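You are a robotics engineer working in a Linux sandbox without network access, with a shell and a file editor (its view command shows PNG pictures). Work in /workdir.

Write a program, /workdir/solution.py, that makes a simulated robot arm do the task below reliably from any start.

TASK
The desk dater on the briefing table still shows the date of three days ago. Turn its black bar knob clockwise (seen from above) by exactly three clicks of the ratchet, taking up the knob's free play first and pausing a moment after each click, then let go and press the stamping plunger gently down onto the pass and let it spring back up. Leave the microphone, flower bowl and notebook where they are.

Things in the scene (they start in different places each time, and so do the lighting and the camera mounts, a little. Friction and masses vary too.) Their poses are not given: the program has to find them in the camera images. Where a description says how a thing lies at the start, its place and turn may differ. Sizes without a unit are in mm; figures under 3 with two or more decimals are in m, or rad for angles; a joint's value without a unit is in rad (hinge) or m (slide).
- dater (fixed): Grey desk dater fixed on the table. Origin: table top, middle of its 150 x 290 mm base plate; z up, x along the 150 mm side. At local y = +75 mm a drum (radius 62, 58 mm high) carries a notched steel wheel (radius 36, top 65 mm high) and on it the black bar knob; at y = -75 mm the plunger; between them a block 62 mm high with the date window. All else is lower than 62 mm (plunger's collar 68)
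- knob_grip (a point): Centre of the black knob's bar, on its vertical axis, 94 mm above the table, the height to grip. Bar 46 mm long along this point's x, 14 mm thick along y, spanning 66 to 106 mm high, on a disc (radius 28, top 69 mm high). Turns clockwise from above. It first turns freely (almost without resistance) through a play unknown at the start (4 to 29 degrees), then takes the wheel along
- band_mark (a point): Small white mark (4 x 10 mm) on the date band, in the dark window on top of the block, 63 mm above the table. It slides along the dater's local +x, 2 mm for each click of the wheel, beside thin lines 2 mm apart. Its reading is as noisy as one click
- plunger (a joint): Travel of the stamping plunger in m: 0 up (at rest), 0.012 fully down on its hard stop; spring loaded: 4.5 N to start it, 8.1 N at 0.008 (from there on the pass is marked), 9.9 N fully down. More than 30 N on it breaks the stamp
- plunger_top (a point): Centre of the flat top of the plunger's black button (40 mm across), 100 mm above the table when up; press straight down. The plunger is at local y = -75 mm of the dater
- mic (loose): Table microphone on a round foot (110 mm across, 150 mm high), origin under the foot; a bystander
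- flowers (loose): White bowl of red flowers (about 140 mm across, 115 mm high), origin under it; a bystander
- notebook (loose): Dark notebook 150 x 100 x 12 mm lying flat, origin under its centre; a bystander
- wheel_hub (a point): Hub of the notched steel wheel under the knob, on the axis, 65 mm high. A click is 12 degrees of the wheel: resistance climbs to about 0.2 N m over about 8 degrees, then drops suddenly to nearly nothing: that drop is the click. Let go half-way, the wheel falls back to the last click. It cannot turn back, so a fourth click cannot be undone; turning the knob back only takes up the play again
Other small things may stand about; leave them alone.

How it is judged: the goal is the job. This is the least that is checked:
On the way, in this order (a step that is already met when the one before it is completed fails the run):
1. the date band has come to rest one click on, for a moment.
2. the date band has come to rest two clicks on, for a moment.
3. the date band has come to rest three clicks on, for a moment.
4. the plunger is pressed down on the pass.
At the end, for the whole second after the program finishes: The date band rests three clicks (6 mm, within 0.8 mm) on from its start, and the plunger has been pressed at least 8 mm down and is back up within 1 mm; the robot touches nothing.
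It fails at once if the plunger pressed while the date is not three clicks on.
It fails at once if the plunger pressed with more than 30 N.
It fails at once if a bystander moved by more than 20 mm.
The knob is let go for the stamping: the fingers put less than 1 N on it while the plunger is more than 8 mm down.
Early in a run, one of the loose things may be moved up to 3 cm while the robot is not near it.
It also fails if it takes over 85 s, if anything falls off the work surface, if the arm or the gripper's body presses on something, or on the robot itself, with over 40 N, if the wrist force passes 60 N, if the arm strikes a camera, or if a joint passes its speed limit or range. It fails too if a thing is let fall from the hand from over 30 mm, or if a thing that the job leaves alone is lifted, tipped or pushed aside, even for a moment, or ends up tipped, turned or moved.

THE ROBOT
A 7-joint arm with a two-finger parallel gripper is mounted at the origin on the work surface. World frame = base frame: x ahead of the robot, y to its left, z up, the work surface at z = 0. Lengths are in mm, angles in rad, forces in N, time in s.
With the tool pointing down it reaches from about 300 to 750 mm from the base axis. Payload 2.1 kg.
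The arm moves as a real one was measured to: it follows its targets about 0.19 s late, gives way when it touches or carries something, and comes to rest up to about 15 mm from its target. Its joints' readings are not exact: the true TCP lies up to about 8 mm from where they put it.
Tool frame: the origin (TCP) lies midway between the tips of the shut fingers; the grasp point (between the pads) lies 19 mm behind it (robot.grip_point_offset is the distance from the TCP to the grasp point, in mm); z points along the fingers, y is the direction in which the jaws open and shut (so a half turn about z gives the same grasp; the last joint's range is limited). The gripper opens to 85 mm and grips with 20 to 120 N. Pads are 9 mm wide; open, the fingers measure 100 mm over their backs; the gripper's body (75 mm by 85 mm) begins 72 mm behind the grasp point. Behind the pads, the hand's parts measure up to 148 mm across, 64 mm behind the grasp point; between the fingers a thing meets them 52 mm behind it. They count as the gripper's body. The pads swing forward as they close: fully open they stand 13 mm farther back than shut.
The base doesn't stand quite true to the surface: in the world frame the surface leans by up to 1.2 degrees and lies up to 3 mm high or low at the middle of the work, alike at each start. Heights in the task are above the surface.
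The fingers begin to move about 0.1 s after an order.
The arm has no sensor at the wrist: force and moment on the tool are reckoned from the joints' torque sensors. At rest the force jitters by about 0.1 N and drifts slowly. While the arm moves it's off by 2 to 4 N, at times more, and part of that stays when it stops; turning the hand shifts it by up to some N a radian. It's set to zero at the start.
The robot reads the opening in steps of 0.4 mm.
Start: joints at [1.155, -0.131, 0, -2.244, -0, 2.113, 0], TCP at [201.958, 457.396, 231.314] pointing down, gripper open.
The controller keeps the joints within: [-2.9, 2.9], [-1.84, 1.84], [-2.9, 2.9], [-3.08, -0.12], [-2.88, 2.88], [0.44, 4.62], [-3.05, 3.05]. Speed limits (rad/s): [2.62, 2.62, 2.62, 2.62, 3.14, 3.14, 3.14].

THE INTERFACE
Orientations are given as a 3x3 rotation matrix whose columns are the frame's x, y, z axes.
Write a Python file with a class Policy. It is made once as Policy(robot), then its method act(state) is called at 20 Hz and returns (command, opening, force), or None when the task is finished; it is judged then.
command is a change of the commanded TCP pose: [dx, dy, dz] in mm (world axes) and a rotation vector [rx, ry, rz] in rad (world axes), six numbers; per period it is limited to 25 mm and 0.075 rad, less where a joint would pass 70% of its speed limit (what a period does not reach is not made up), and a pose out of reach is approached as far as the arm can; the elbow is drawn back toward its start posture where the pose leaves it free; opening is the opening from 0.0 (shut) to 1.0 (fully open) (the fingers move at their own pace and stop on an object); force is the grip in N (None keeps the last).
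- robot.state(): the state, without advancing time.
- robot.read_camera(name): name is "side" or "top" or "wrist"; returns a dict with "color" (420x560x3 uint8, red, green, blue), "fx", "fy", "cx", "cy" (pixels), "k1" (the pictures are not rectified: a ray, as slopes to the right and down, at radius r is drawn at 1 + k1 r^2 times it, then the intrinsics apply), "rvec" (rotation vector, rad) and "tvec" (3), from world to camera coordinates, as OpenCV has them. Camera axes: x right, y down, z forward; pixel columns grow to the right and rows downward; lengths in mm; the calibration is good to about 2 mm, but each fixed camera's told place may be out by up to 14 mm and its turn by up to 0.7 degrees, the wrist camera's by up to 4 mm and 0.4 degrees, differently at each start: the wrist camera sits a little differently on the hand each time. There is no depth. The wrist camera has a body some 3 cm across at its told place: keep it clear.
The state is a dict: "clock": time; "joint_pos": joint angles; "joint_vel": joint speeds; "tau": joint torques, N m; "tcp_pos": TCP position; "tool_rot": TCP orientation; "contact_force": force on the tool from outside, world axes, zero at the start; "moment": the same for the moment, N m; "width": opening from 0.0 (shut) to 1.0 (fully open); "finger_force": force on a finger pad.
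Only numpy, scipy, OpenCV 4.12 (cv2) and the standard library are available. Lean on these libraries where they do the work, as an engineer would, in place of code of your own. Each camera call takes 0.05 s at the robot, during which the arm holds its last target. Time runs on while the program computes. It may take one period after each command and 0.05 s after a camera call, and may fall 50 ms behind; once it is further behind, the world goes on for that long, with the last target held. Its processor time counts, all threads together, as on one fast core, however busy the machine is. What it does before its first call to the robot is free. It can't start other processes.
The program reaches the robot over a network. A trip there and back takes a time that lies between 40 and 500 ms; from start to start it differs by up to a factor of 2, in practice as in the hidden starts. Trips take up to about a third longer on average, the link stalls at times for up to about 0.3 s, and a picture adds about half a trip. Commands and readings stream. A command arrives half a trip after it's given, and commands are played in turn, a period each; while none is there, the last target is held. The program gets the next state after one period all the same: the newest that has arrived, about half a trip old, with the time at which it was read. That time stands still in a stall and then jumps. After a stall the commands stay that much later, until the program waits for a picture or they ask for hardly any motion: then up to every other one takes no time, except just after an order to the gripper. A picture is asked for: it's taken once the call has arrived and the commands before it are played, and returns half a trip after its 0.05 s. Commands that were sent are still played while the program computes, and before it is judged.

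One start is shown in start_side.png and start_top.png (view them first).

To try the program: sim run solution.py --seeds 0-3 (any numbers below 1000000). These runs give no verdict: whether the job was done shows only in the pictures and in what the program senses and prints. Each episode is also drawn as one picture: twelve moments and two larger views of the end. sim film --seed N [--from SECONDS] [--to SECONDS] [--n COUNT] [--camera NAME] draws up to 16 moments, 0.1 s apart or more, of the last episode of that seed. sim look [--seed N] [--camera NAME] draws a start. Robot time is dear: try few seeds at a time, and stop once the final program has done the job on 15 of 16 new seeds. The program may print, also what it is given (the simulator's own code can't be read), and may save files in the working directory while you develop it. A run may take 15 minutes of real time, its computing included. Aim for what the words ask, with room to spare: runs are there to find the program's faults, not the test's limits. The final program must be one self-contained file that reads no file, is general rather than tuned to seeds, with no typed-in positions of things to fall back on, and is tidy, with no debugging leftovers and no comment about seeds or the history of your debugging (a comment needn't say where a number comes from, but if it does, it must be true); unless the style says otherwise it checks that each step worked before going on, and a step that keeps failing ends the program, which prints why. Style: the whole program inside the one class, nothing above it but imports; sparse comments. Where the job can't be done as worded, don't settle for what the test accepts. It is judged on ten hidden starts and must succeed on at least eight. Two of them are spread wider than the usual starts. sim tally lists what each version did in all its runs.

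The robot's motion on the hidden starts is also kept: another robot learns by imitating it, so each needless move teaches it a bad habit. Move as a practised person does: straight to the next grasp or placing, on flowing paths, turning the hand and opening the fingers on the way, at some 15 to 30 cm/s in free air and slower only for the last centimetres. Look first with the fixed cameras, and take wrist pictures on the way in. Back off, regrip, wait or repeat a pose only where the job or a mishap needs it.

View /workdir/start_side.png

View /workdir/start_top.png

```bash
cd /workdir; ls -la; sim --help; sim run --help; sim look --help; sim film --help; nproc; python3 -V
```

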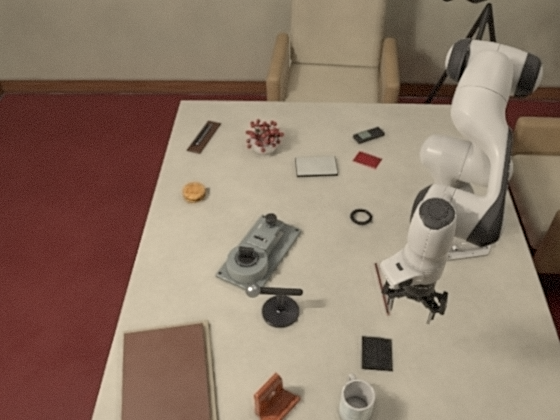

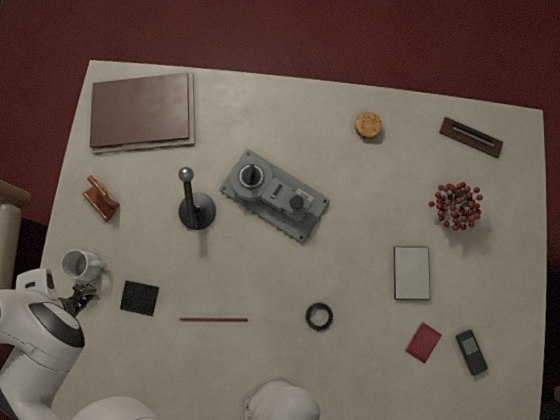

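```text
total 644
drwxr-xr-x  3 agent agent   4096 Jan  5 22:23 .
drwxr-xr-x 23 root  root    4096 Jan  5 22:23 ..
drwxr-xr-x  2 agent agent   4096 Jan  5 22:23 pics
-rw-r--r--  1 agent agent 326593 Jan  1  1970 start_side.png
-rw-r--r--  1 agent agent 317335 Jan  1  1970 start_top.png
usage: sim [-h] {run,look,film,tally} ...

positional arguments:
  {run,look,film,tally}

options:
  -h, --help            show this help message and exit
usage: sim run [-h] [--seeds SEEDS] [--film] program

positional arguments:
  program

options:
  -h, --help     show this help message and exit
  --seeds SEEDS
  --film
usage: sim look [-h] [--seed SEED] [--camera CAMERA]

options:
  -h, --help       show this help message and exit
  --seed SEED
  --camera CAMERA
usage: sim film [-h] [--seed SEED] [--from START] [--to STOP] [--n N]
                [--camera CAMERA]

options:
  -h, --help       show this help message and exit
  --seed SEED
  --from START
  --to STOP
  --n N
  --camera CAMERA
4
Python 3.13.15
```

```bash
cd /workdir; sim tally; for s in 1 2 3; do sim look --seed $s --camera top; done; sim look --seed 1 --camera wrist; sim look --seed 1; ls pics; python3 -c "import cv2,scipy;print(cv2.__version__,scipy.__version__)"; python3 -c "import matplotlib"
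```

```text
no runs yet
picture: /workdir/pics/look_1.png
picture: /workdir/pics/look_2.png
picture: /workdir/pics/look_3.png
picture: /workdir/pics/look_4.png
picture: /workdir/pics/look_5.png
look_1.png
look_2.png
look_3.png
look_4.png
look_5.png
4.12.0 1.16.1
Traceback (most recent call last):
  File "<string>", line 1, in <module>
    import matplotlib
ModuleNotFoundError: No module named 'matplotlib'
```

View /workdir/pics/look_1.png

View /workdir/pics/look_2.png

View /workdir/pics/look_3.png

View /workdir/pics/look_4.png

View /workdir/pics/look_5.png

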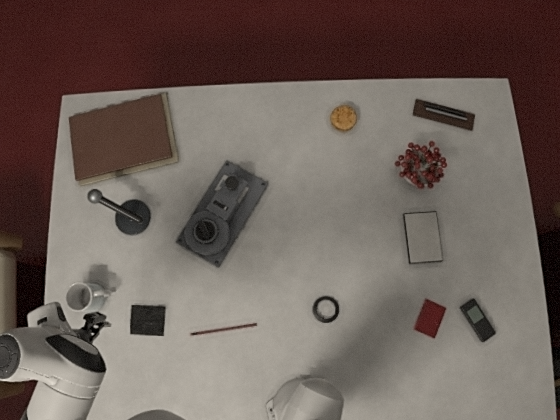

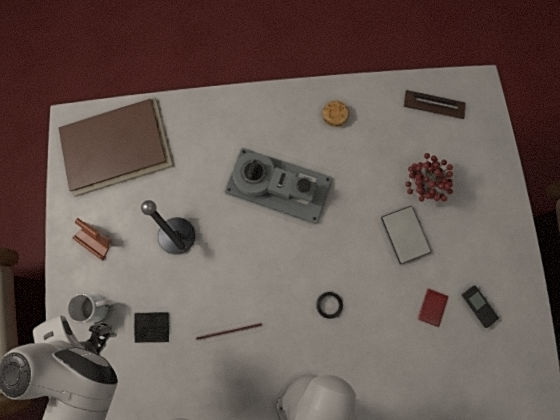

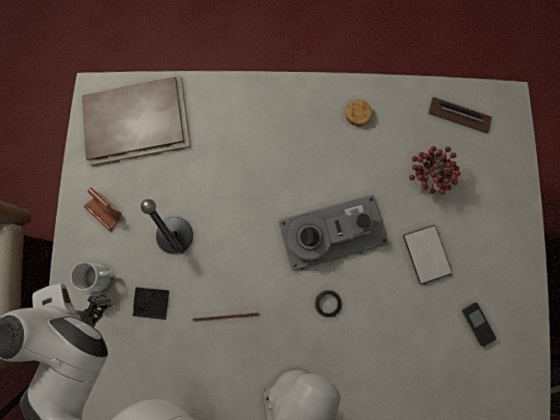

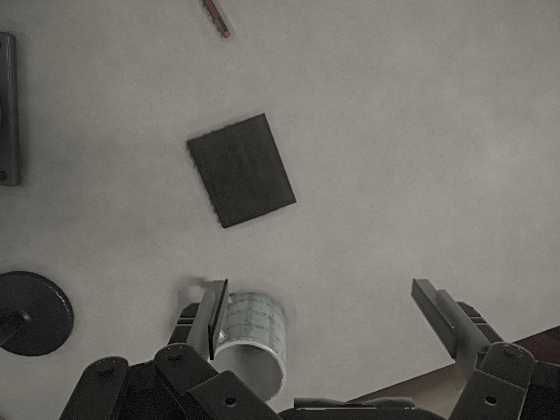

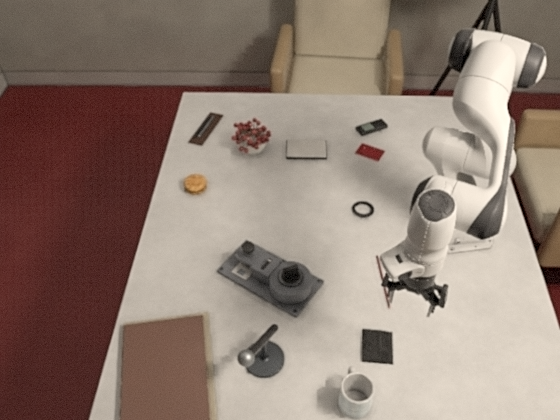

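```bash
cd /workdir; mkdir -p dev data; cat > dev/cap.py <<'E'
import numpy as np, pickle, os, time
class Policy:
    def __init__(s, robot):
        s.r=robot
    def act(s, st):
        d={'st':st}
        for n in ('top','side','wrist'):
            d[n]=s.r.read_camera(n); print(n, s.r.state()['clock'])
        k=int(d['top']['color'].sum())%100000
        pickle.dump(d,open('/workdir/data/start_%05d.pkl'%k,'wb'))
        print(k, s.r.grip_point_offset, [x for x in dir(s.r) if x[0]!='_'])
        return None
E
time sim run dev/cap.py --seeds 0-7; ls data pics
```

```text
seed 0: ran (1.92 s)
  peaks (forces smoothed over 0.04 s; joint_speed as a share of its limit): {'wrist_N': 0.04, 'joint_speed': 0.0}
  printed:
    top 0.1417
    side 0.3583
    wrist 0.5667
    86298 18.700000000000003 ['MotionError', 'grip_point_offset', 'read_camera', 'state']
seed 1: ran (1.92 s)
  peaks (forces smoothed over 0.04 s; joint_speed as a share of its limit): {'wrist_N': 0.04, 'joint_speed': 0.0}
  printed:
    top 0.1417
    side 0.35
    wrist 0.5667
    87917 18.700000000000003 ['MotionError', 'grip_point_offset', 'read_camera', 'state']
seed 2: ran (1.89 s)
  peaks (forces smoothed over 0.04 s; joint_speed as a share of its limit): {'wrist_N': 0.04, 'joint_speed': 0.0}
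  printed:
    top 0.2333
    side 0.3917
    wrist 0.5417
    81513 18.700000000000003 ['MotionError', 'grip_point_offset', 'read_camera', 'state']
seed 3: ran (1.68 s)
  peaks (forces smoothed over 0.04 s; joint_speed as a share of its limit): {'wrist_N': 0.04, 'joint_speed': 0.0}
  printed:
    top 0.1
    side 0.2333
    wrist 0.3583
    4732 18.700000000000003 ['MotionError', 'grip_point_offset', 'read_camera', 'state']
seed 4: ran (1.82 s)
  peaks (forces smoothed over 0.04 s; joint_speed as a share of its limit): {'wrist_N': 0.04, 'joint_speed': 0.0}
  printed:
    top 0.1417
    side 0.3167
    wrist 0.4583
    52676 18.700000000000003 ['MotionError', 'grip_point_offset', 'read_camera', 'state']
seed 5: ran (2.03 s)
  peaks (forces smoothed over 0.04 s; joint_speed as a share of its limit): {'wrist_N': 0.04, 'joint_speed': 0.0}
  printed:
    top 0.1167
    side 0.5
    wrist 0.6833
    67113 18.700000000000003 ['MotionError', 'grip_point_offset', 'read_camera', 'state']
seed 6: ran (1.75 s)
  peaks (forces smoothed over 0.04 s; joint_speed as a share of its limit): {'wrist_N': 0.04, 'joint_speed': 0.0}
  printed:
    top 0.1167
    side 0.275
    wrist 0.4167
    25069 18.700000000000003 ['MotionError', 'grip_point_offset', 'read_camera', 'state']
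seed 7: ran (1.72 s)
  peaks (forces smoothed over 0.04 s; joint_speed as a share of its limit): {'wrist_N': 0.04, 'joint_speed': 0.0}
  printed:
    top 0.1083
    side 0.25
    wrist 0.3833
    733 18.700000000000003 ['MotionError', 'grip_point_offset', 'read_camera', 'state']
8 run
data:
start_00733.pkl
start_04732.pkl
start_25069.pkl
start_52676.pkl
start_67113.pkl
start_81513.pkl
start_86298.pkl
start_87917.pkl

pics:
look_1.png
look_2.png
look_3.png
look_4.png
look_5.png

real	0m8.566s
user	0m0.028s
sys	0m0.000s
```

```bash
cd /workdir/data; i=0; for k in 86298 87917 81513 04732 52676 67113 25069 00733; do mv start_$k.pkl s$i.pkl; i=$((i+1)); done; cd ..; cat > dev/v1.py <<'E'
import pickle,numpy as np,cv2
np.set_printoptions(precision=3,suppress=True)
def proj(c,P):
    R=cv2.Rodrigues(np.array(c['rvec'],float))[0];q=P@R.T+np.array(c['tvec']);u=q[...,:2]/q[...,2:]
    u=u*(1+c['k1']*(u**2).sum(-1,keepdims=True));return u*[c['fx'],c['fy']]+[c['cx'],c['cy']]
ims=[]
for i in range(8):
    d=pickle.load(open(f'data/s{i}.pkl','rb'))
    if i==0: print(d['st'])
    for n in ('top','side','wrist'):
        c=d[n];R=cv2.Rodrigues(np.array(c['rvec'],float))[0];C=-R.T@np.array(c['tvec'])
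        if i<3:
            print(n,C,R[2],[round(c[k],3) for k in('fx','fy','cx','cy','k1')],list(c))
            if n=='wrist':
                T=np.array(d['st']['tool_rot']);print(T.T@(C-d['st']['tcp_pos']));print(T.T@R.T)
    X,Y=np.meshgrid(np.arange(850,150,-2.),np.arange(480,-480,-2.),indexing='ij')
    m=proj(d['top'],np.dstack([X,Y,X*0+10])).astype('f4')
    ims.append(cv2.remap(d['top']['color'],m,None,1)[...,::-1])
cv2.imwrite('pics/o.png',np.vstack([np.hstack(ims[:4]),np.hstack(ims[4:])]))
E
python3 dev/v1.py
```

View /workdir/pics/o.png

```text
{'clock': 0.0, 'joint_pos': array([ 1.155, -0.132, -0.001, -2.243, -0.   ,  2.113,  0.   ]), 'joint_vel': array([-0.001, -0.001, -0.001, -0.   ,  0.   ,  0.001,  0.   ]), 'tau': array([ -0.059, -26.355,  -0.133,  22.835,   0.678,   2.297,  -0.059]), 'tcp_pos': array([202.771, 457.525, 232.145]), 'tool_rot': array([[ 0.405,  0.914,  0.001],
       [ 0.914, -0.405,  0.002],
       [ 0.002, -0.   , -1.   ]]), 'contact_force': array([0., 0., 0.]), 'moment': array([-0.002, -0.002, -0.004]), 'finger_force': 0.0, 'width': 0.999344262295082}
top [ 296.258    0.612 1204.008] [ 0.207  0.01  -0.978] [423.801, 423.801, 285.027, 209.624, -0.126] ['color', 'fx', 'fy', 'cx', 'cy', 'k1', 'rvec', 'tvec']
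side [ 453.9   1166.417 1333.743] [ 0.041 -0.673 -0.739] [556.159, 556.159, 278.828, 214.674, -0.071] ['color', 'fx', 'fy', 'cx', 'cy', 'k1', 'rvec', 'tvec']
wrist [188.45  370.521 402.667] [ 0.121  0.273 -0.954] [377.938, 377.938, 278.248, 209.93, -0.011] ['color', 'fx', 'fy', 'cx', 'cy', 'k1', 'rvec', 'tvec']
[ -85.052   22.134 -170.671]
[[-0.001  0.955  0.297]
 [-1.    -0.    -0.   ]
 [-0.    -0.297  0.955]]
top [ 268.023   13.674 1219.646] [ 0.215  0.018 -0.977] [423.801, 423.801, 285.027, 209.624, -0.126] ['color', 'fx', 'fy', 'cx', 'cy', 'k1', 'rvec', 'tvec']
side [ 453.389 1180.027 1350.388] [ 0.039 -0.674 -0.738] [556.159, 556.159, 278.828, 214.674, -0.071] ['color', 'fx', 'fy', 'cx', 'cy', 'k1', 'rvec', 'tvec']
wrist [188.452 370.519 402.668] [ 0.121  0.273 -0.954] [377.938, 377.938, 278.248, 209.93, -0.011] ['color', 'fx', 'fy', 'cx', 'cy', 'k1', 'rvec', 'tvec']
[ -85.056   22.13  -170.689]
[[-0.     0.955  0.297]
 [-1.    -0.    -0.   ]
 [-0.    -0.297  0.955]]
top [ 286.358   26.105 1235.571] [ 0.214 -0.01  -0.977] [423.801, 423.801, 285.027, 209.624, -0.126] ['color', 'fx', 'fy', 'cx', 'cy', 'k1', 'rvec', 'tvec']
side [ 452.738 1187.706 1374.113] [ 0.058 -0.669 -0.741] [556.159, 556.159, 278.828, 214.674, -0.071] ['color', 'fx', 'fy', 'cx', 'cy', 'k1', 'rvec', 'tvec']
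wrist [188.457 370.52  402.669] [ 0.121  0.273 -0.954] [377.938, 377.938, 278.248, 209.93, -0.011] ['color', 'fx', 'fy', 'cx', 'cy', 'k1', 'rvec', 'tvec']
[ -85.062   22.151 -170.682]
[[-0.     0.955  0.297]
 [-1.    -0.    -0.   ]
 [-0.    -0.297  0.955]]
```

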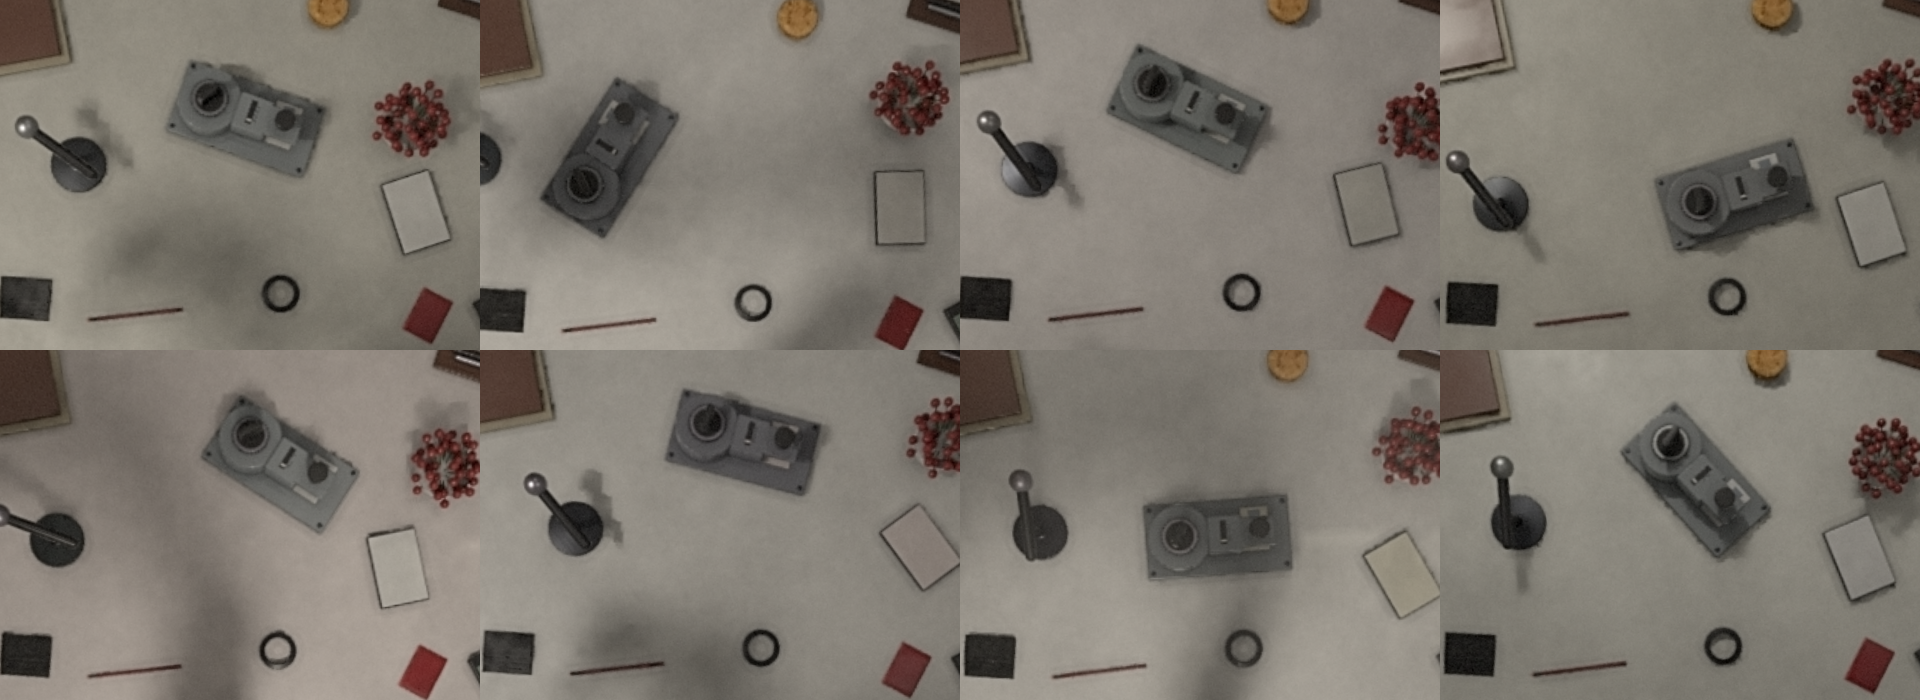

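```bash
cd /workdir; cat > dev/base.py <<'E'
import cv2, pickle
import numpy as np
from scipy.spatial.transform import Rotation
class Policy:
    DT=0.05
    def __init__(self, robot):
        self.robot=robot; self.steps=self.job(); self.opening=1.0; self.grip=60; self.log=[]; self.pics=[]
    def act(self,state):
        self.state=state
        out=next(self.steps,None)
        self.log.append((state,self.pos.copy(),self.yaw))
        if out is None: pickle.dump((self.log,self.pics),open('/workdir/data/%s.pkl'%self.tag,'wb'))
        return out
    @staticmethod
    def project(cam, pts):
        q = pts @ cv2.Rodrigues(np.asarray(cam["rvec"], float))[0].T + cam["tvec"]
        ray = q[..., :2] / q[..., 2:]
        ray = ray * (1 + cam["k1"] * (ray ** 2).sum(-1, keepdims=True))
        return ray * [cam["fx"], cam["fy"]] + [cam["cx"], cam["cy"]]
    def find_dater(self, cam):
        cell = 4.0
        xs, ys = np.arange(150, 900, cell), np.arange(-560, 560, cell)
        gx, gy = np.meshgrid(xs, ys, indexing="ij")
        grey = cv2.GaussianBlur(np.log(cam["color"].max(2).astype(np.float32) + 10), (0, 0), 0.7)
        def plane(z):
            return cv2.remap(grey, self.project(cam, np.dstack([gx, gy, np.full_like(gx, z)])).astype(np.float32), None, cv2.INTER_LINEAR, borderMode=cv2.BORDER_REPLICATE)
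        def darker(img, inside, outside):
            return cv2.filter2D(img, -1, outside / outside.sum() - inside / inside.sum())
        def at(img, offset):
            return cv2.warpAffine(img, np.float32([[1, 0, -offset[1] / cell], [0, 1, -offset[0] / cell]]), img.shape[::-1])
        r = np.hypot(*np.mgrid[-13:14, -13:14]) * cell
        knob = darker(plane(75), r < 25, (r > 31) & (r < 50))
        button = darker(plane(98), r < 18, (r > 23) & (r < 34))
        table = cv2.GaussianBlur(plane(8), (0, 0), 0.8)
        best = (-1,)
        for yaw in np.radians(np.arange(-180, 180, 4)):
            ex, ey = np.array([np.cos(yaw), np.sin(yaw)]), np.array([-np.sin(yaw), np.cos(yaw)])
            cues = [at(knob, 75 * ey), at(button, -75 * ey)]
            for n, t, d, half in ((ex, ey, 75, 130), (ey, ex, 145, 60)):
                edge = at(table, 7 * n) - at(table, -7 * n)
                edge = sum(at(edge, s * t) for s in np.linspace(-half, half, 5)) / 5
                cues += [at(edge, d * n), -at(edge, -d * n)]
            score = np.prod(np.clip(cues, 0.01, 0.5), 0)
            i, j = np.unravel_index(score.argmax(), score.shape)
            best = max(best, (score[i, j] ** (1 / 6), xs[i], ys[j], yaw))
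        return best
    def rot(self,yaw): return Rotation.from_euler("xz",[np.pi,yaw])
    def send(self,pos,yaw):
        R=self.rot(yaw); d=np.r_[pos-self.pos,(R*self.R.inv()).as_rotvec()]
        self.pos,self.yaw,self.R=np.array(pos,float),yaw,R
        return d,self.opening,self.grip
    def move(self,p,yaw,T):
        p0,y0=self.pos.copy(),self.yaw; n=int(T/self.DT)
        for k in range(1,n+1):
            s=k/n; s=s*s*(3-2*s); yield self.send(p0+(p-p0)*s,y0+(yaw-y0)*s)
    def hold(self,T):
        for _ in range(int(T/self.DT)): yield self.send(self.pos,self.yaw)
    def snap(self,n='wrist'):
        c=self.robot.read_camera(n); self.pics.append((n,c,self.robot.state())); return c
    def job(self):
        s=self.state; self.pos=s['tcp_pos'].copy(); self.R=Rotation.from_matrix(s['tool_rot']); self.yaw=np.arctan2(s['tool_rot'][1,0],s['tool_rot'][0,0])
        sc,x,y,yaw=self.find_dater(self.snap('top')); self.snap()
        self.tag='h_%d_%d'%(x,y); print(self.tag)
        k=np.array([x-75*np.sin(yaw),y+75*np.cos(yaw)])
        yield from self.move(np.r_[k,200],yaw,2.2); self.snap()
        yield from self.hold(.5); self.snap()
        self.opening=.55
        yield from self.move(np.r_[k,140],yaw,.7); yield from self.hold(.5); self.snap()
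        self.opening=0
        yield from self.hold(.8); self.snap()
E
cat > dev/t1.py <<'E'
import sys,time;sys.path.insert(0,'dev')
from base import *
cv2.setNumThreads(1)
p=Policy(None)
for i in range(8):
    d=pickle.load(open(f'data/s{i}.pkl','rb'));t=time.process_time()
    print(np.round(p.find_dater(d['top']),2),round(time.process_time()-t,2),np.round(p.find_dater(d['side']),2))
E
python3 dev/t1.py
```

```text
[ 3.50e-01  6.14e+02 -1.20e+01 -3.50e-01] 0.5 [ 2.80e-01  5.94e+02  1.20e+01 -2.80e-01]
[4.30e-01 5.34e+02 2.20e+02 9.80e-01] 0.45 [4.60e-01 5.42e+02 2.04e+02 1.05e+00]
[ 3.70e-01  6.34e+02  2.40e+01 -4.20e-01] 0.43 [ 3.40e-01  6.34e+02  4.40e+01 -4.90e-01]
[ 3.90e-01  4.62e+02 -1.08e+02  2.80e-01] 0.43 [2.90e-01 3.46e+02 3.88e+02 9.80e-01]
[ 3.70e-01  6.22e+02 -8.00e+01 -5.60e-01] 0.43 [ 3.0e-01  6.3e+02 -6.8e+01 -5.6e-01]
[ 4.50e-01  6.66e+02 -4.80e+01 -2.80e-01] 0.43 [ 3.70e-01  6.74e+02 -2.80e+01 -2.10e-01]
[ 3.40e-01  4.78e+02 -3.60e+01  7.00e-02] 0.43 [ 3.90e-01  4.82e+02 -2.40e+01  7.00e-02]
[ 3.8e-01  5.9e+02 -3.2e+01 -8.4e-01] 0.44 [ 3.60e-01  5.94e+02 -1.60e+01 -8.40e-01]
```

```bash
cd /workdir; sim run dev/base.py --seeds 0-1;sim run dev/base.py --seeds 6-7; cat > dev/v2.py <<'E'
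import pickle,glob,cv2,numpy as np
rows=[]
for f in sorted(glob.glob('data/h_*')):
    log,pics=pickle.load(open(f,'rb'));print(f)
    rows.append(np.hstack([p[1]['color'][...,::-1] for p in pics[3:]]))
cv2.imwrite('pics/o.png',np.vstack(rows))
E
python3 dev/v2.py
```

View /workdir/pics/o.png

```text
seed 0: ran (7.62 s, 0.44 s of it while the program computed)
  peaks (forces smoothed over 0.04 s; joint_speed as a share of its limit): {'wrist_N': 1.07, 'joint_speed': 0.23}
  printed:
    h_614_-12
seed 1: ran (7.7 s, 0.47 s of it while the program computed)
  peaks (forces smoothed over 0.04 s; joint_speed as a share of its limit): {'wrist_N': 0.95, 'joint_speed': 0.11}
  printed:
    h_534_220
seed 0 drawn, picture: /workdir/pics/film_10_0.png
seed 1 drawn, picture: /workdir/pics/film_10_1.png
2 run
seed 6: ran (7.62 s, 0.48 s of it while the program computed)
  peaks (forces smoothed over 0.04 s; joint_speed as a share of its limit): {'wrist_N': 1.15, 'joint_speed': 0.2}
  printed:
    h_478_-36
seed 7: ran (7.42 s, 0.48 s of it while the program computed)
  peaks (forces smoothed over 0.04 s; joint_speed as a share of its limit): {'wrist_N': 1.79, 'joint_speed': 0.25}
  printed:
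    h_590_-32
seed 6 drawn, picture: /workdir/pics/film_12_6.png
seed 7 drawn, picture: /workdir/pics/film_12_7.png
2 run
data/h_478_-36.pkl
data/h_534_220.pkl
data/h_590_-32.pkl
data/h_614_-12.pkl
```

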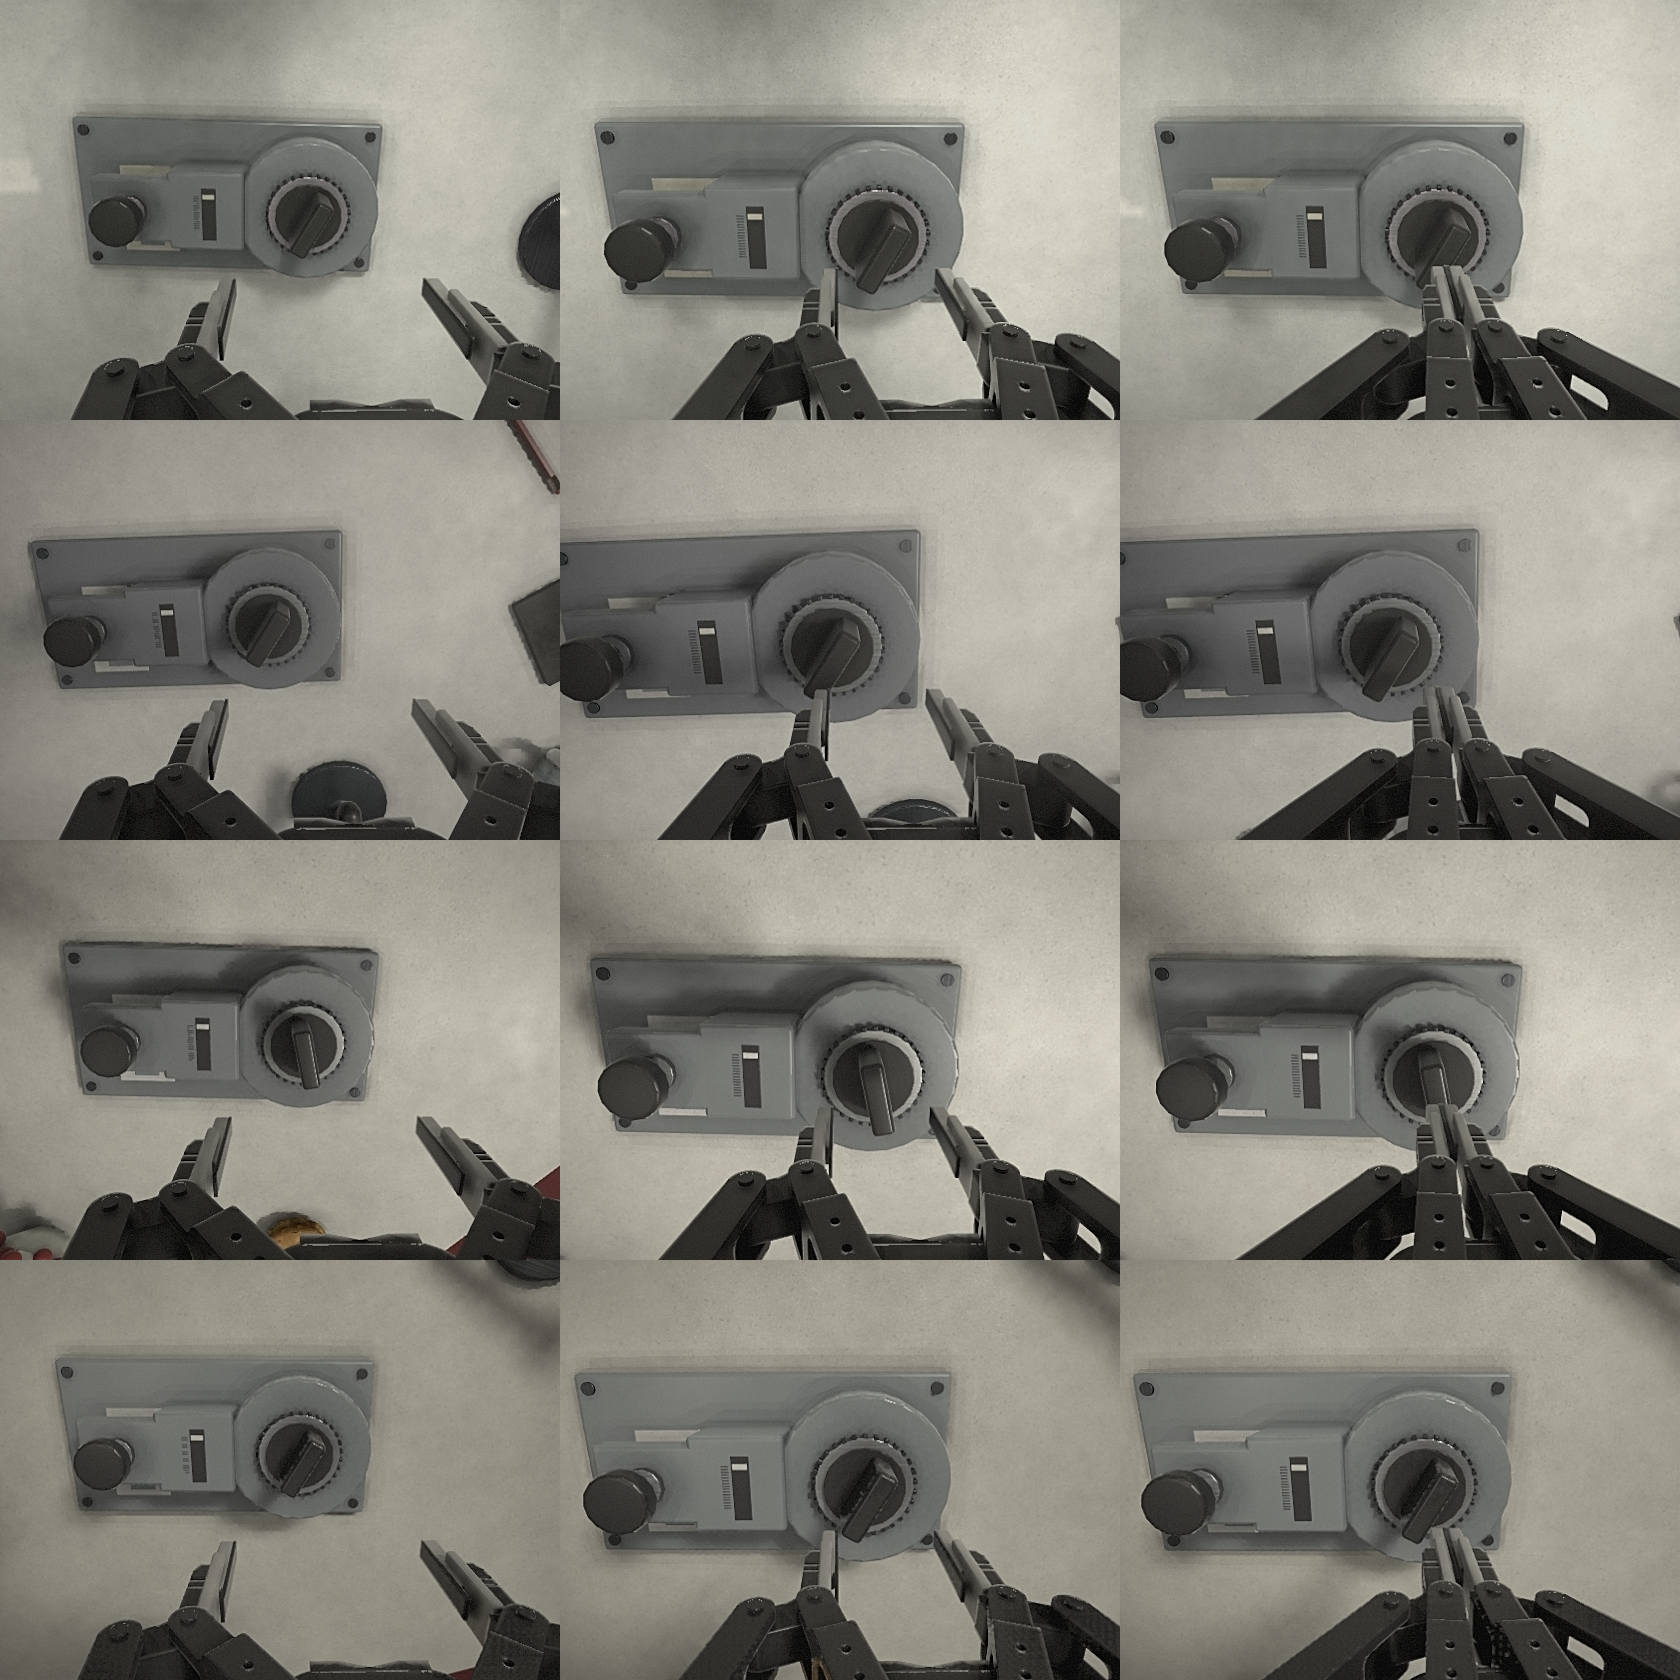

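```bash
cd /workdir; cat > dev/v3.py <<'E'
import pickle,glob,cv2,numpy as np,sys
sys.path.insert(0,'dev')
from base import *
np.set_printoptions(precision=2,suppress=True,linewidth=200)
rows=[]
for f in sorted(glob.glob('data/h_*')):
    log,pics=pickle.load(open(f,'rb'));print(f)
    im=pics[4][1]['color'][160:340,150:430,::-1]
    rows.append(cv2.resize((255*(im/255.)**.7).astype('u1'),None,fx=3.5,fy=3.5,interpolation=cv2.INTER_CUBIC))
    for n,c,s in pics[1:]:
        R=cv2.Rodrigues(np.array(c['rvec'],float))[0];C=-R.T@np.array(c['tvec'])
        print(s['clock'],s['tcp_pos'],s['tool_rot'].T@(C-s['tcp_pos']),s['width'])
for s,p,y in log[::2]:
    print(s['clock'],p,s['tcp_pos']-p,np.degrees((Rotation.from_matrix(s['tool_rot'])*Rotation.from_euler("xz",[np.pi,y]).inv()).as_rotvec()),s['contact_force'],s['moment'],round(s['tau'][6],3),round(s['width'],2))
cv2.imwrite('pics/o.png',np.vstack([np.hstack(rows[:2]),np.hstack(rows[2:])]))
E
python3 dev/v3.py
```

View /workdir/pics/o.png

```text
data/h_478_-36.pkl
0.7667 [202.76 457.51 232.12] [ -85.04   22.14 -170.7 ] 0.999344262295082
3.3083 [463.57  36.9  202.37] [ -88.58   17.31 -171.53] 0.999344262295082
4.0083 [467.66  34.96 201.37] [ -85.01   22.18 -170.61] 0.999344262295082
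5.325 [471.33  35.13 140.39] [ -85.06   22.09 -170.64] 0.5487470725995316
6.2917 [471.43  35.21 140.74] [ -85.05   22.11 -170.66] 0.0
data/h_534_220.pkl
0.825 [202.78 457.52 232.13] [ -85.06   22.12 -170.68] 0.999344262295082
3.2583 [465.32 255.85 202.12] [ -85.3    16.97 -171.41] 0.999344262295082
3.9667 [468.07 256.09 201.42] [ -84.98   22.02 -170.68] 0.999344262295082
5.325 [472.2  257.41 139.84] [ -85.08   22.12 -170.76] 0.5487470725995316
6.3333 [471.85 258.01 139.59] [ -85.06   22.14 -170.73] 0.0
data/h_590_-32.pkl
0.7333 [202.78 457.54 232.15] [ -85.06   22.13 -170.68] 0.999344262295082
3.1917 [638.    13.04 200.9 ] [ -93.84   25.72 -172.28] 0.999344262295082
3.8417 [646.87  16.78 198.33] [ -85.35   22.22 -170.78] 0.999344262295082
5.1417 [643.9   18.46 137.87] [ -85.12   22.15 -170.92] 0.5487470725995316
6.1 [644.03  18.53 136.44] [ -85.07   22.14 -170.65] 0.0
data/h_614_-12.pkl
0.8 [202.79 457.51 232.14] [ -85.05   22.12 -170.68] 0.999344262295082
3.2167 [633.63  52.36 200.77] [ -93.76   21.17 -172.22] 0.999344262295082
3.925 [641.07  56.97 198.49] [ -85.36   22.06 -170.9 ] 0.999344262295082
5.275 [638.03  58.64 138.08] [ -85.12   22.1  -170.92] 0.5487470725995316
6.275 [638.15  58.74 136.56] [ -85.07   22.13 -170.77] 0.0
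0.0 [203.44 456.92 232.1 ] [-0.67  0.61  0.05] [ 0.09 -0.03  0.13] [0. 0. 0.] [-0. -0. -0.] -0.059 1.0
0.9167 [208.59 452.21 231.72] [-5.82  5.33  0.43] [ 0.1  -0.03  1.15] [ 0.09 -0.27 -0.04] [-0.05 -0.01  0.01] -0.056 1.0
1.0 [218.41 443.24 230.99] [-15.62  14.27   1.13] [ 0.09 -0.03  3.08] [ 0.08 -0.28 -0.14] [-0.06 -0.02  0.01] -0.036 1.0
1.1 [232.42 430.44 229.96] [-29.29  26.94   2.18] [ 0.1  -0.03  5.8 ] [-0.21 -0.27 -0.12] [-0.06  0.01  0.01] 0.098 1.0
1.2083 [250.13 414.27 228.66] [-44.03  41.8    3.49] [ 0.11 -0.    8.91] [-0.43  0.87 -0.48] [ 0.1  -0.01 -0.02] 0.329 1.0
1.3167 [271.03 395.17 227.12] [-56.16  56.27   4.5 ] [ 0.1   0.09 11.72] [-2.67  2.21 -0.46] [ 0.31  0.34 -0.  ] 0.393 1.0
1.4083 [294.65 373.61 225.38] [-67.63  69.65   4.63] [-0.01  0.3  14.32] [-1.28  3.44 -1.37] [ 0.47  0.12 -0.08] 0.332 1.0
1.5167 [320.47 350.01 223.48] [-74.66  78.13   4.22] [-0.13  0.64 16.03] [-1.22  1.59  0.24] [ 0.23  0.18 -0.01] 0.407 1.0
1.6083 [348.02 324.85 221.46] [-83.15  86.42   4.55] [-0.2   0.89 17.97] [ 0.23  1.02 -2.39] [ 0.04 -0.16 -0.04] 0.396 1.0
1.7167 [376.81 298.56 219.34] [-86.58  88.89   5.19] [-0.28  1.08 18.89] [ 0.62  1.25 -2.14] [ 0.1  -0.2  -0.05] 0.364 1.0
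1.8167 [406.33 271.6  217.17] [-90.98  91.1    6.31] [-0.29  1.22 19.83] [ 1.55  0.32 -1.27] [ 0.01 -0.34 -0.07] 0.34 1.0
1.9083 [436.09 244.41 214.98] [-96.53  94.19   7.57] [-0.22  1.28 20.89] [ 1.18 -0.06 -1.91] [-0.08 -0.27 -0.04] 0.372 1.0
2.0167 [465.62 217.44 212.81] [-97.1   91.21   9.16] [ 0.06  1.17 20.75] [ 0.16  0.89 -1.01] [ 0.1  -0.06 -0.01] 0.413 1.0
2.1167 [494.4  191.15 210.69] [-100.1    88.48   10.17] [ 0.47  0.95 20.73] [ 0.57 -0.77 -1.58] [-0.18 -0.17 -0.01] 0.401 1.0
2.2167 [521.95 165.99 208.66] [-101.92   84.13   10.55] [ 0.7   0.72 20.41] [-0.47 -1.84 -2.39] [-0.37  0.01  0.04] 0.444 1.0
2.3083 [547.78 142.4  206.76] [-103.24   81.     11.28] [ 0.63  0.46 20.3 ] [ 4.05 -1.84 -0.38] [-0.29 -0.73 -0.2 ] 0.222 1.0
2.4167 [571.39 120.83 205.02] [-97.19  71.61  11.88] [ 0.21  0.16 18.96] [ 2.55 -2.27 -0.23] [-0.34 -0.45 -0.11] 0.269 1.0
2.5167 [592.29 101.73 203.48] [-91.09  64.79  12.24] [ 0.02 -0.1  17.66] [ 3.26 -2.98 -0.25] [-0.45 -0.58 -0.18] 0.231 1.0
2.6167 [610.    85.56 202.18] [-82.4   57.44  11.86] [-0.04 -0.41 15.97] [ 3.48 -2.32 -0.29] [-0.35 -0.58 -0.18] 0.221 1.0
2.7167 [624.01  72.76 201.15] [-70.98  48.68  10.68] [-0.09 -0.8  13.93] [ 2.31 -2.52 -2.03] [-0.48 -0.34 -0.12] 0.275 1.0
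2.8 [633.84  63.79 200.43] [-60.83  41.21   9.27] [-0.17 -1.16 12.22] [ 3.47 -5.19 -1.05] [-0.85 -0.54 -0.23] 0.176 1.0
2.9167 [638.98  59.09 200.05] [-42.53  25.69   6.43] [-0.32 -1.31  8.8 ] [ 4.09 -3.28 -1.07] [-0.52 -0.64 -0.23] 0.145 1.0
3.0167 [639.65  58.48 200.  ] [-27.15  11.91   4.14] [-0.48 -1.24  5.86] [ 3.59 -4.94 -2.23] [-0.83 -0.54 -0.24] 0.115 1.0
3.3167 [639.65  58.48 200.  ] [-1.52 -8.24 -0.45] [-0.95 -1.01  1.49] [ 2.56 -5.03 -0.09] [-0.76 -0.43 -0.21] 0.144 1.0
3.4 [639.65  58.48 200.  ] [-0.01 -7.67 -0.96] [-0.98 -0.97  1.28] [ 1.81 -5.35 -0.05] [-0.85 -0.31 -0.19] 0.157 1.0
3.5083 [639.65  58.48 200.  ] [ 0.53 -5.39 -0.91] [-0.89 -0.96  1.19] [ 1.27 -4.08  0.03] [-0.64 -0.22 -0.17] 0.194 1.0
3.6167 [639.65  58.48 200.  ] [ 0.84 -3.32 -0.76] [-0.69 -0.96  1.13] [ 1.57 -5.27 -1.6 ] [-0.93 -0.24 -0.21] 0.138 1.0
3.7167 [639.65  58.48 198.99] [ 1.08 -2.31  0.08] [-0.49 -0.95  1.06] [ 2.07 -5.15 -1.93] [-0.91 -0.33 -0.24] 0.124 1.0
4.0167 [639.65  58.48 191.89] [ 1.49 -1.42  6.43] [ 0.03 -0.87  0.88] [ 1.62 -4.98 -1.04] [-0.84 -0.28 -0.21] 0.154 1.0
4.1167 [639.65  58.48 180.2 ] [ 1.58 -1.4  18.09] [ 0.09 -0.87  0.86] [ 1.99 -5.09 -0.95] [-0.86 -0.33 -0.23] 0.145 0.99
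4.2167 [639.65  58.48 166.55] [ 1.49 -0.87 31.44] [ 0.17 -0.84  0.84] [ 2.69 -4.4  -0.91] [-0.76 -0.45 -0.23] 0.126 0.83
4.325 [639.65  58.48 153.55] [ 0.93 -0.07 42.15] [ 0.29 -0.62  0.83] [ 2.14 -4.75 -1.53] [-0.87 -0.36 -0.22] 0.132 0.64
4.4167 [639.65  58.48 143.82] [-0.6   0.19 46.06] [ 0.32 -0.1   0.82] [ 2.5  -4.39 -1.41] [-0.81 -0.41 -0.22] 0.131 0.55
4.5167 [639.65  58.48 140.  ] [-1.51 -0.02 39.  ] [0.28 0.32 0.81] [ 2.94 -5.94  1.3 ] [-0.94 -0.57 -0.27] 0.058 0.55
4.6167 [639.65  58.48 140.  ] [-1.48 -0.37 25.03] [0.19 0.5  0.79] [ 1.13 -4.83 -0.22] [-0.78 -0.25 -0.16] 0.163 0.55
4.7 [639.65  58.48 140.  ] [-1.65 -0.64 13.56] [0.12 0.65 0.78] [ 3.13 -4.33  0.16] [-0.68 -0.62 -0.23] 0.106 0.55
4.825 [639.65  58.48 140.  ] [-2.05 -0.52  1.84] [0.1  0.92 0.77] [ 3.2  -5.21 -1.91] [-0.9  -0.6  -0.26] 0.08 0.55
4.9083 [639.65  58.48 140.  ] [-2.05 -0.16 -0.88] [0.19 1.   0.73] [ 2.98 -5.23 -1.87] [-0.9  -0.55 -0.24] 0.099 0.55
5.0167 [639.65  58.48 140.  ] [-1.82  0.28 -1.23] [0.33 0.98 0.69] [ 2.4  -5.08 -1.9 ] [-0.91 -0.44 -0.22] 0.122 0.55
5.3333 [639.65  58.48 140.  ] [-1.62  0.23 -2.05] [0.4  0.98 0.65] [ 2.23 -5.47 -1.34] [-0.96 -0.42 -0.22] 0.118 0.55
5.4333 [639.65  58.48 140.  ] [-1.61  0.17 -2.14] [0.42 0.99 0.64] [ 2.33 -5.64 -1.05] [-0.98 -0.44 -0.23] 0.105 0.55
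5.5333 [639.65  58.48 140.  ] [-1.56  0.19 -2.16] [0.42 0.98 0.64] [ 2.42 -5.79 -1.18] [-1.   -0.45 -0.23] 0.103 0.5
5.625 [639.65  58.48 140.  ] [-1.55  0.27 -2.3 ] [0.4  0.99 0.65] [ 2.26 -5.48 -1.21] [-0.98 -0.43 -0.23] 0.123 0.33
5.7333 [639.65  58.48 140.  ] [-1.57  0.4  -2.53] [0.4  0.99 0.65] [ 2.64 -6.   -0.88] [-1.04 -0.49 -0.24] 0.089 0.14
5.8333 [639.65  58.48 140.  ] [-1.55  0.39 -2.72] [0.39 1.   0.65] [ 2.47 -5.38 -1.24] [-0.94 -0.46 -0.23] 0.105 0.0
5.9333 [639.65  58.48 140.  ] [-1.55  0.34 -2.94] [0.39 1.01 0.65] [ 2.79 -5.67 -1.29] [-1.   -0.52 -0.24] 0.092 0.0
6.0333 [639.65  58.48 140.  ] [-1.52  0.27 -3.09] [0.39 1.01 0.65] [ 2.83 -5.38 -1.25] [-0.94 -0.52 -0.24] 0.098 0.0
```

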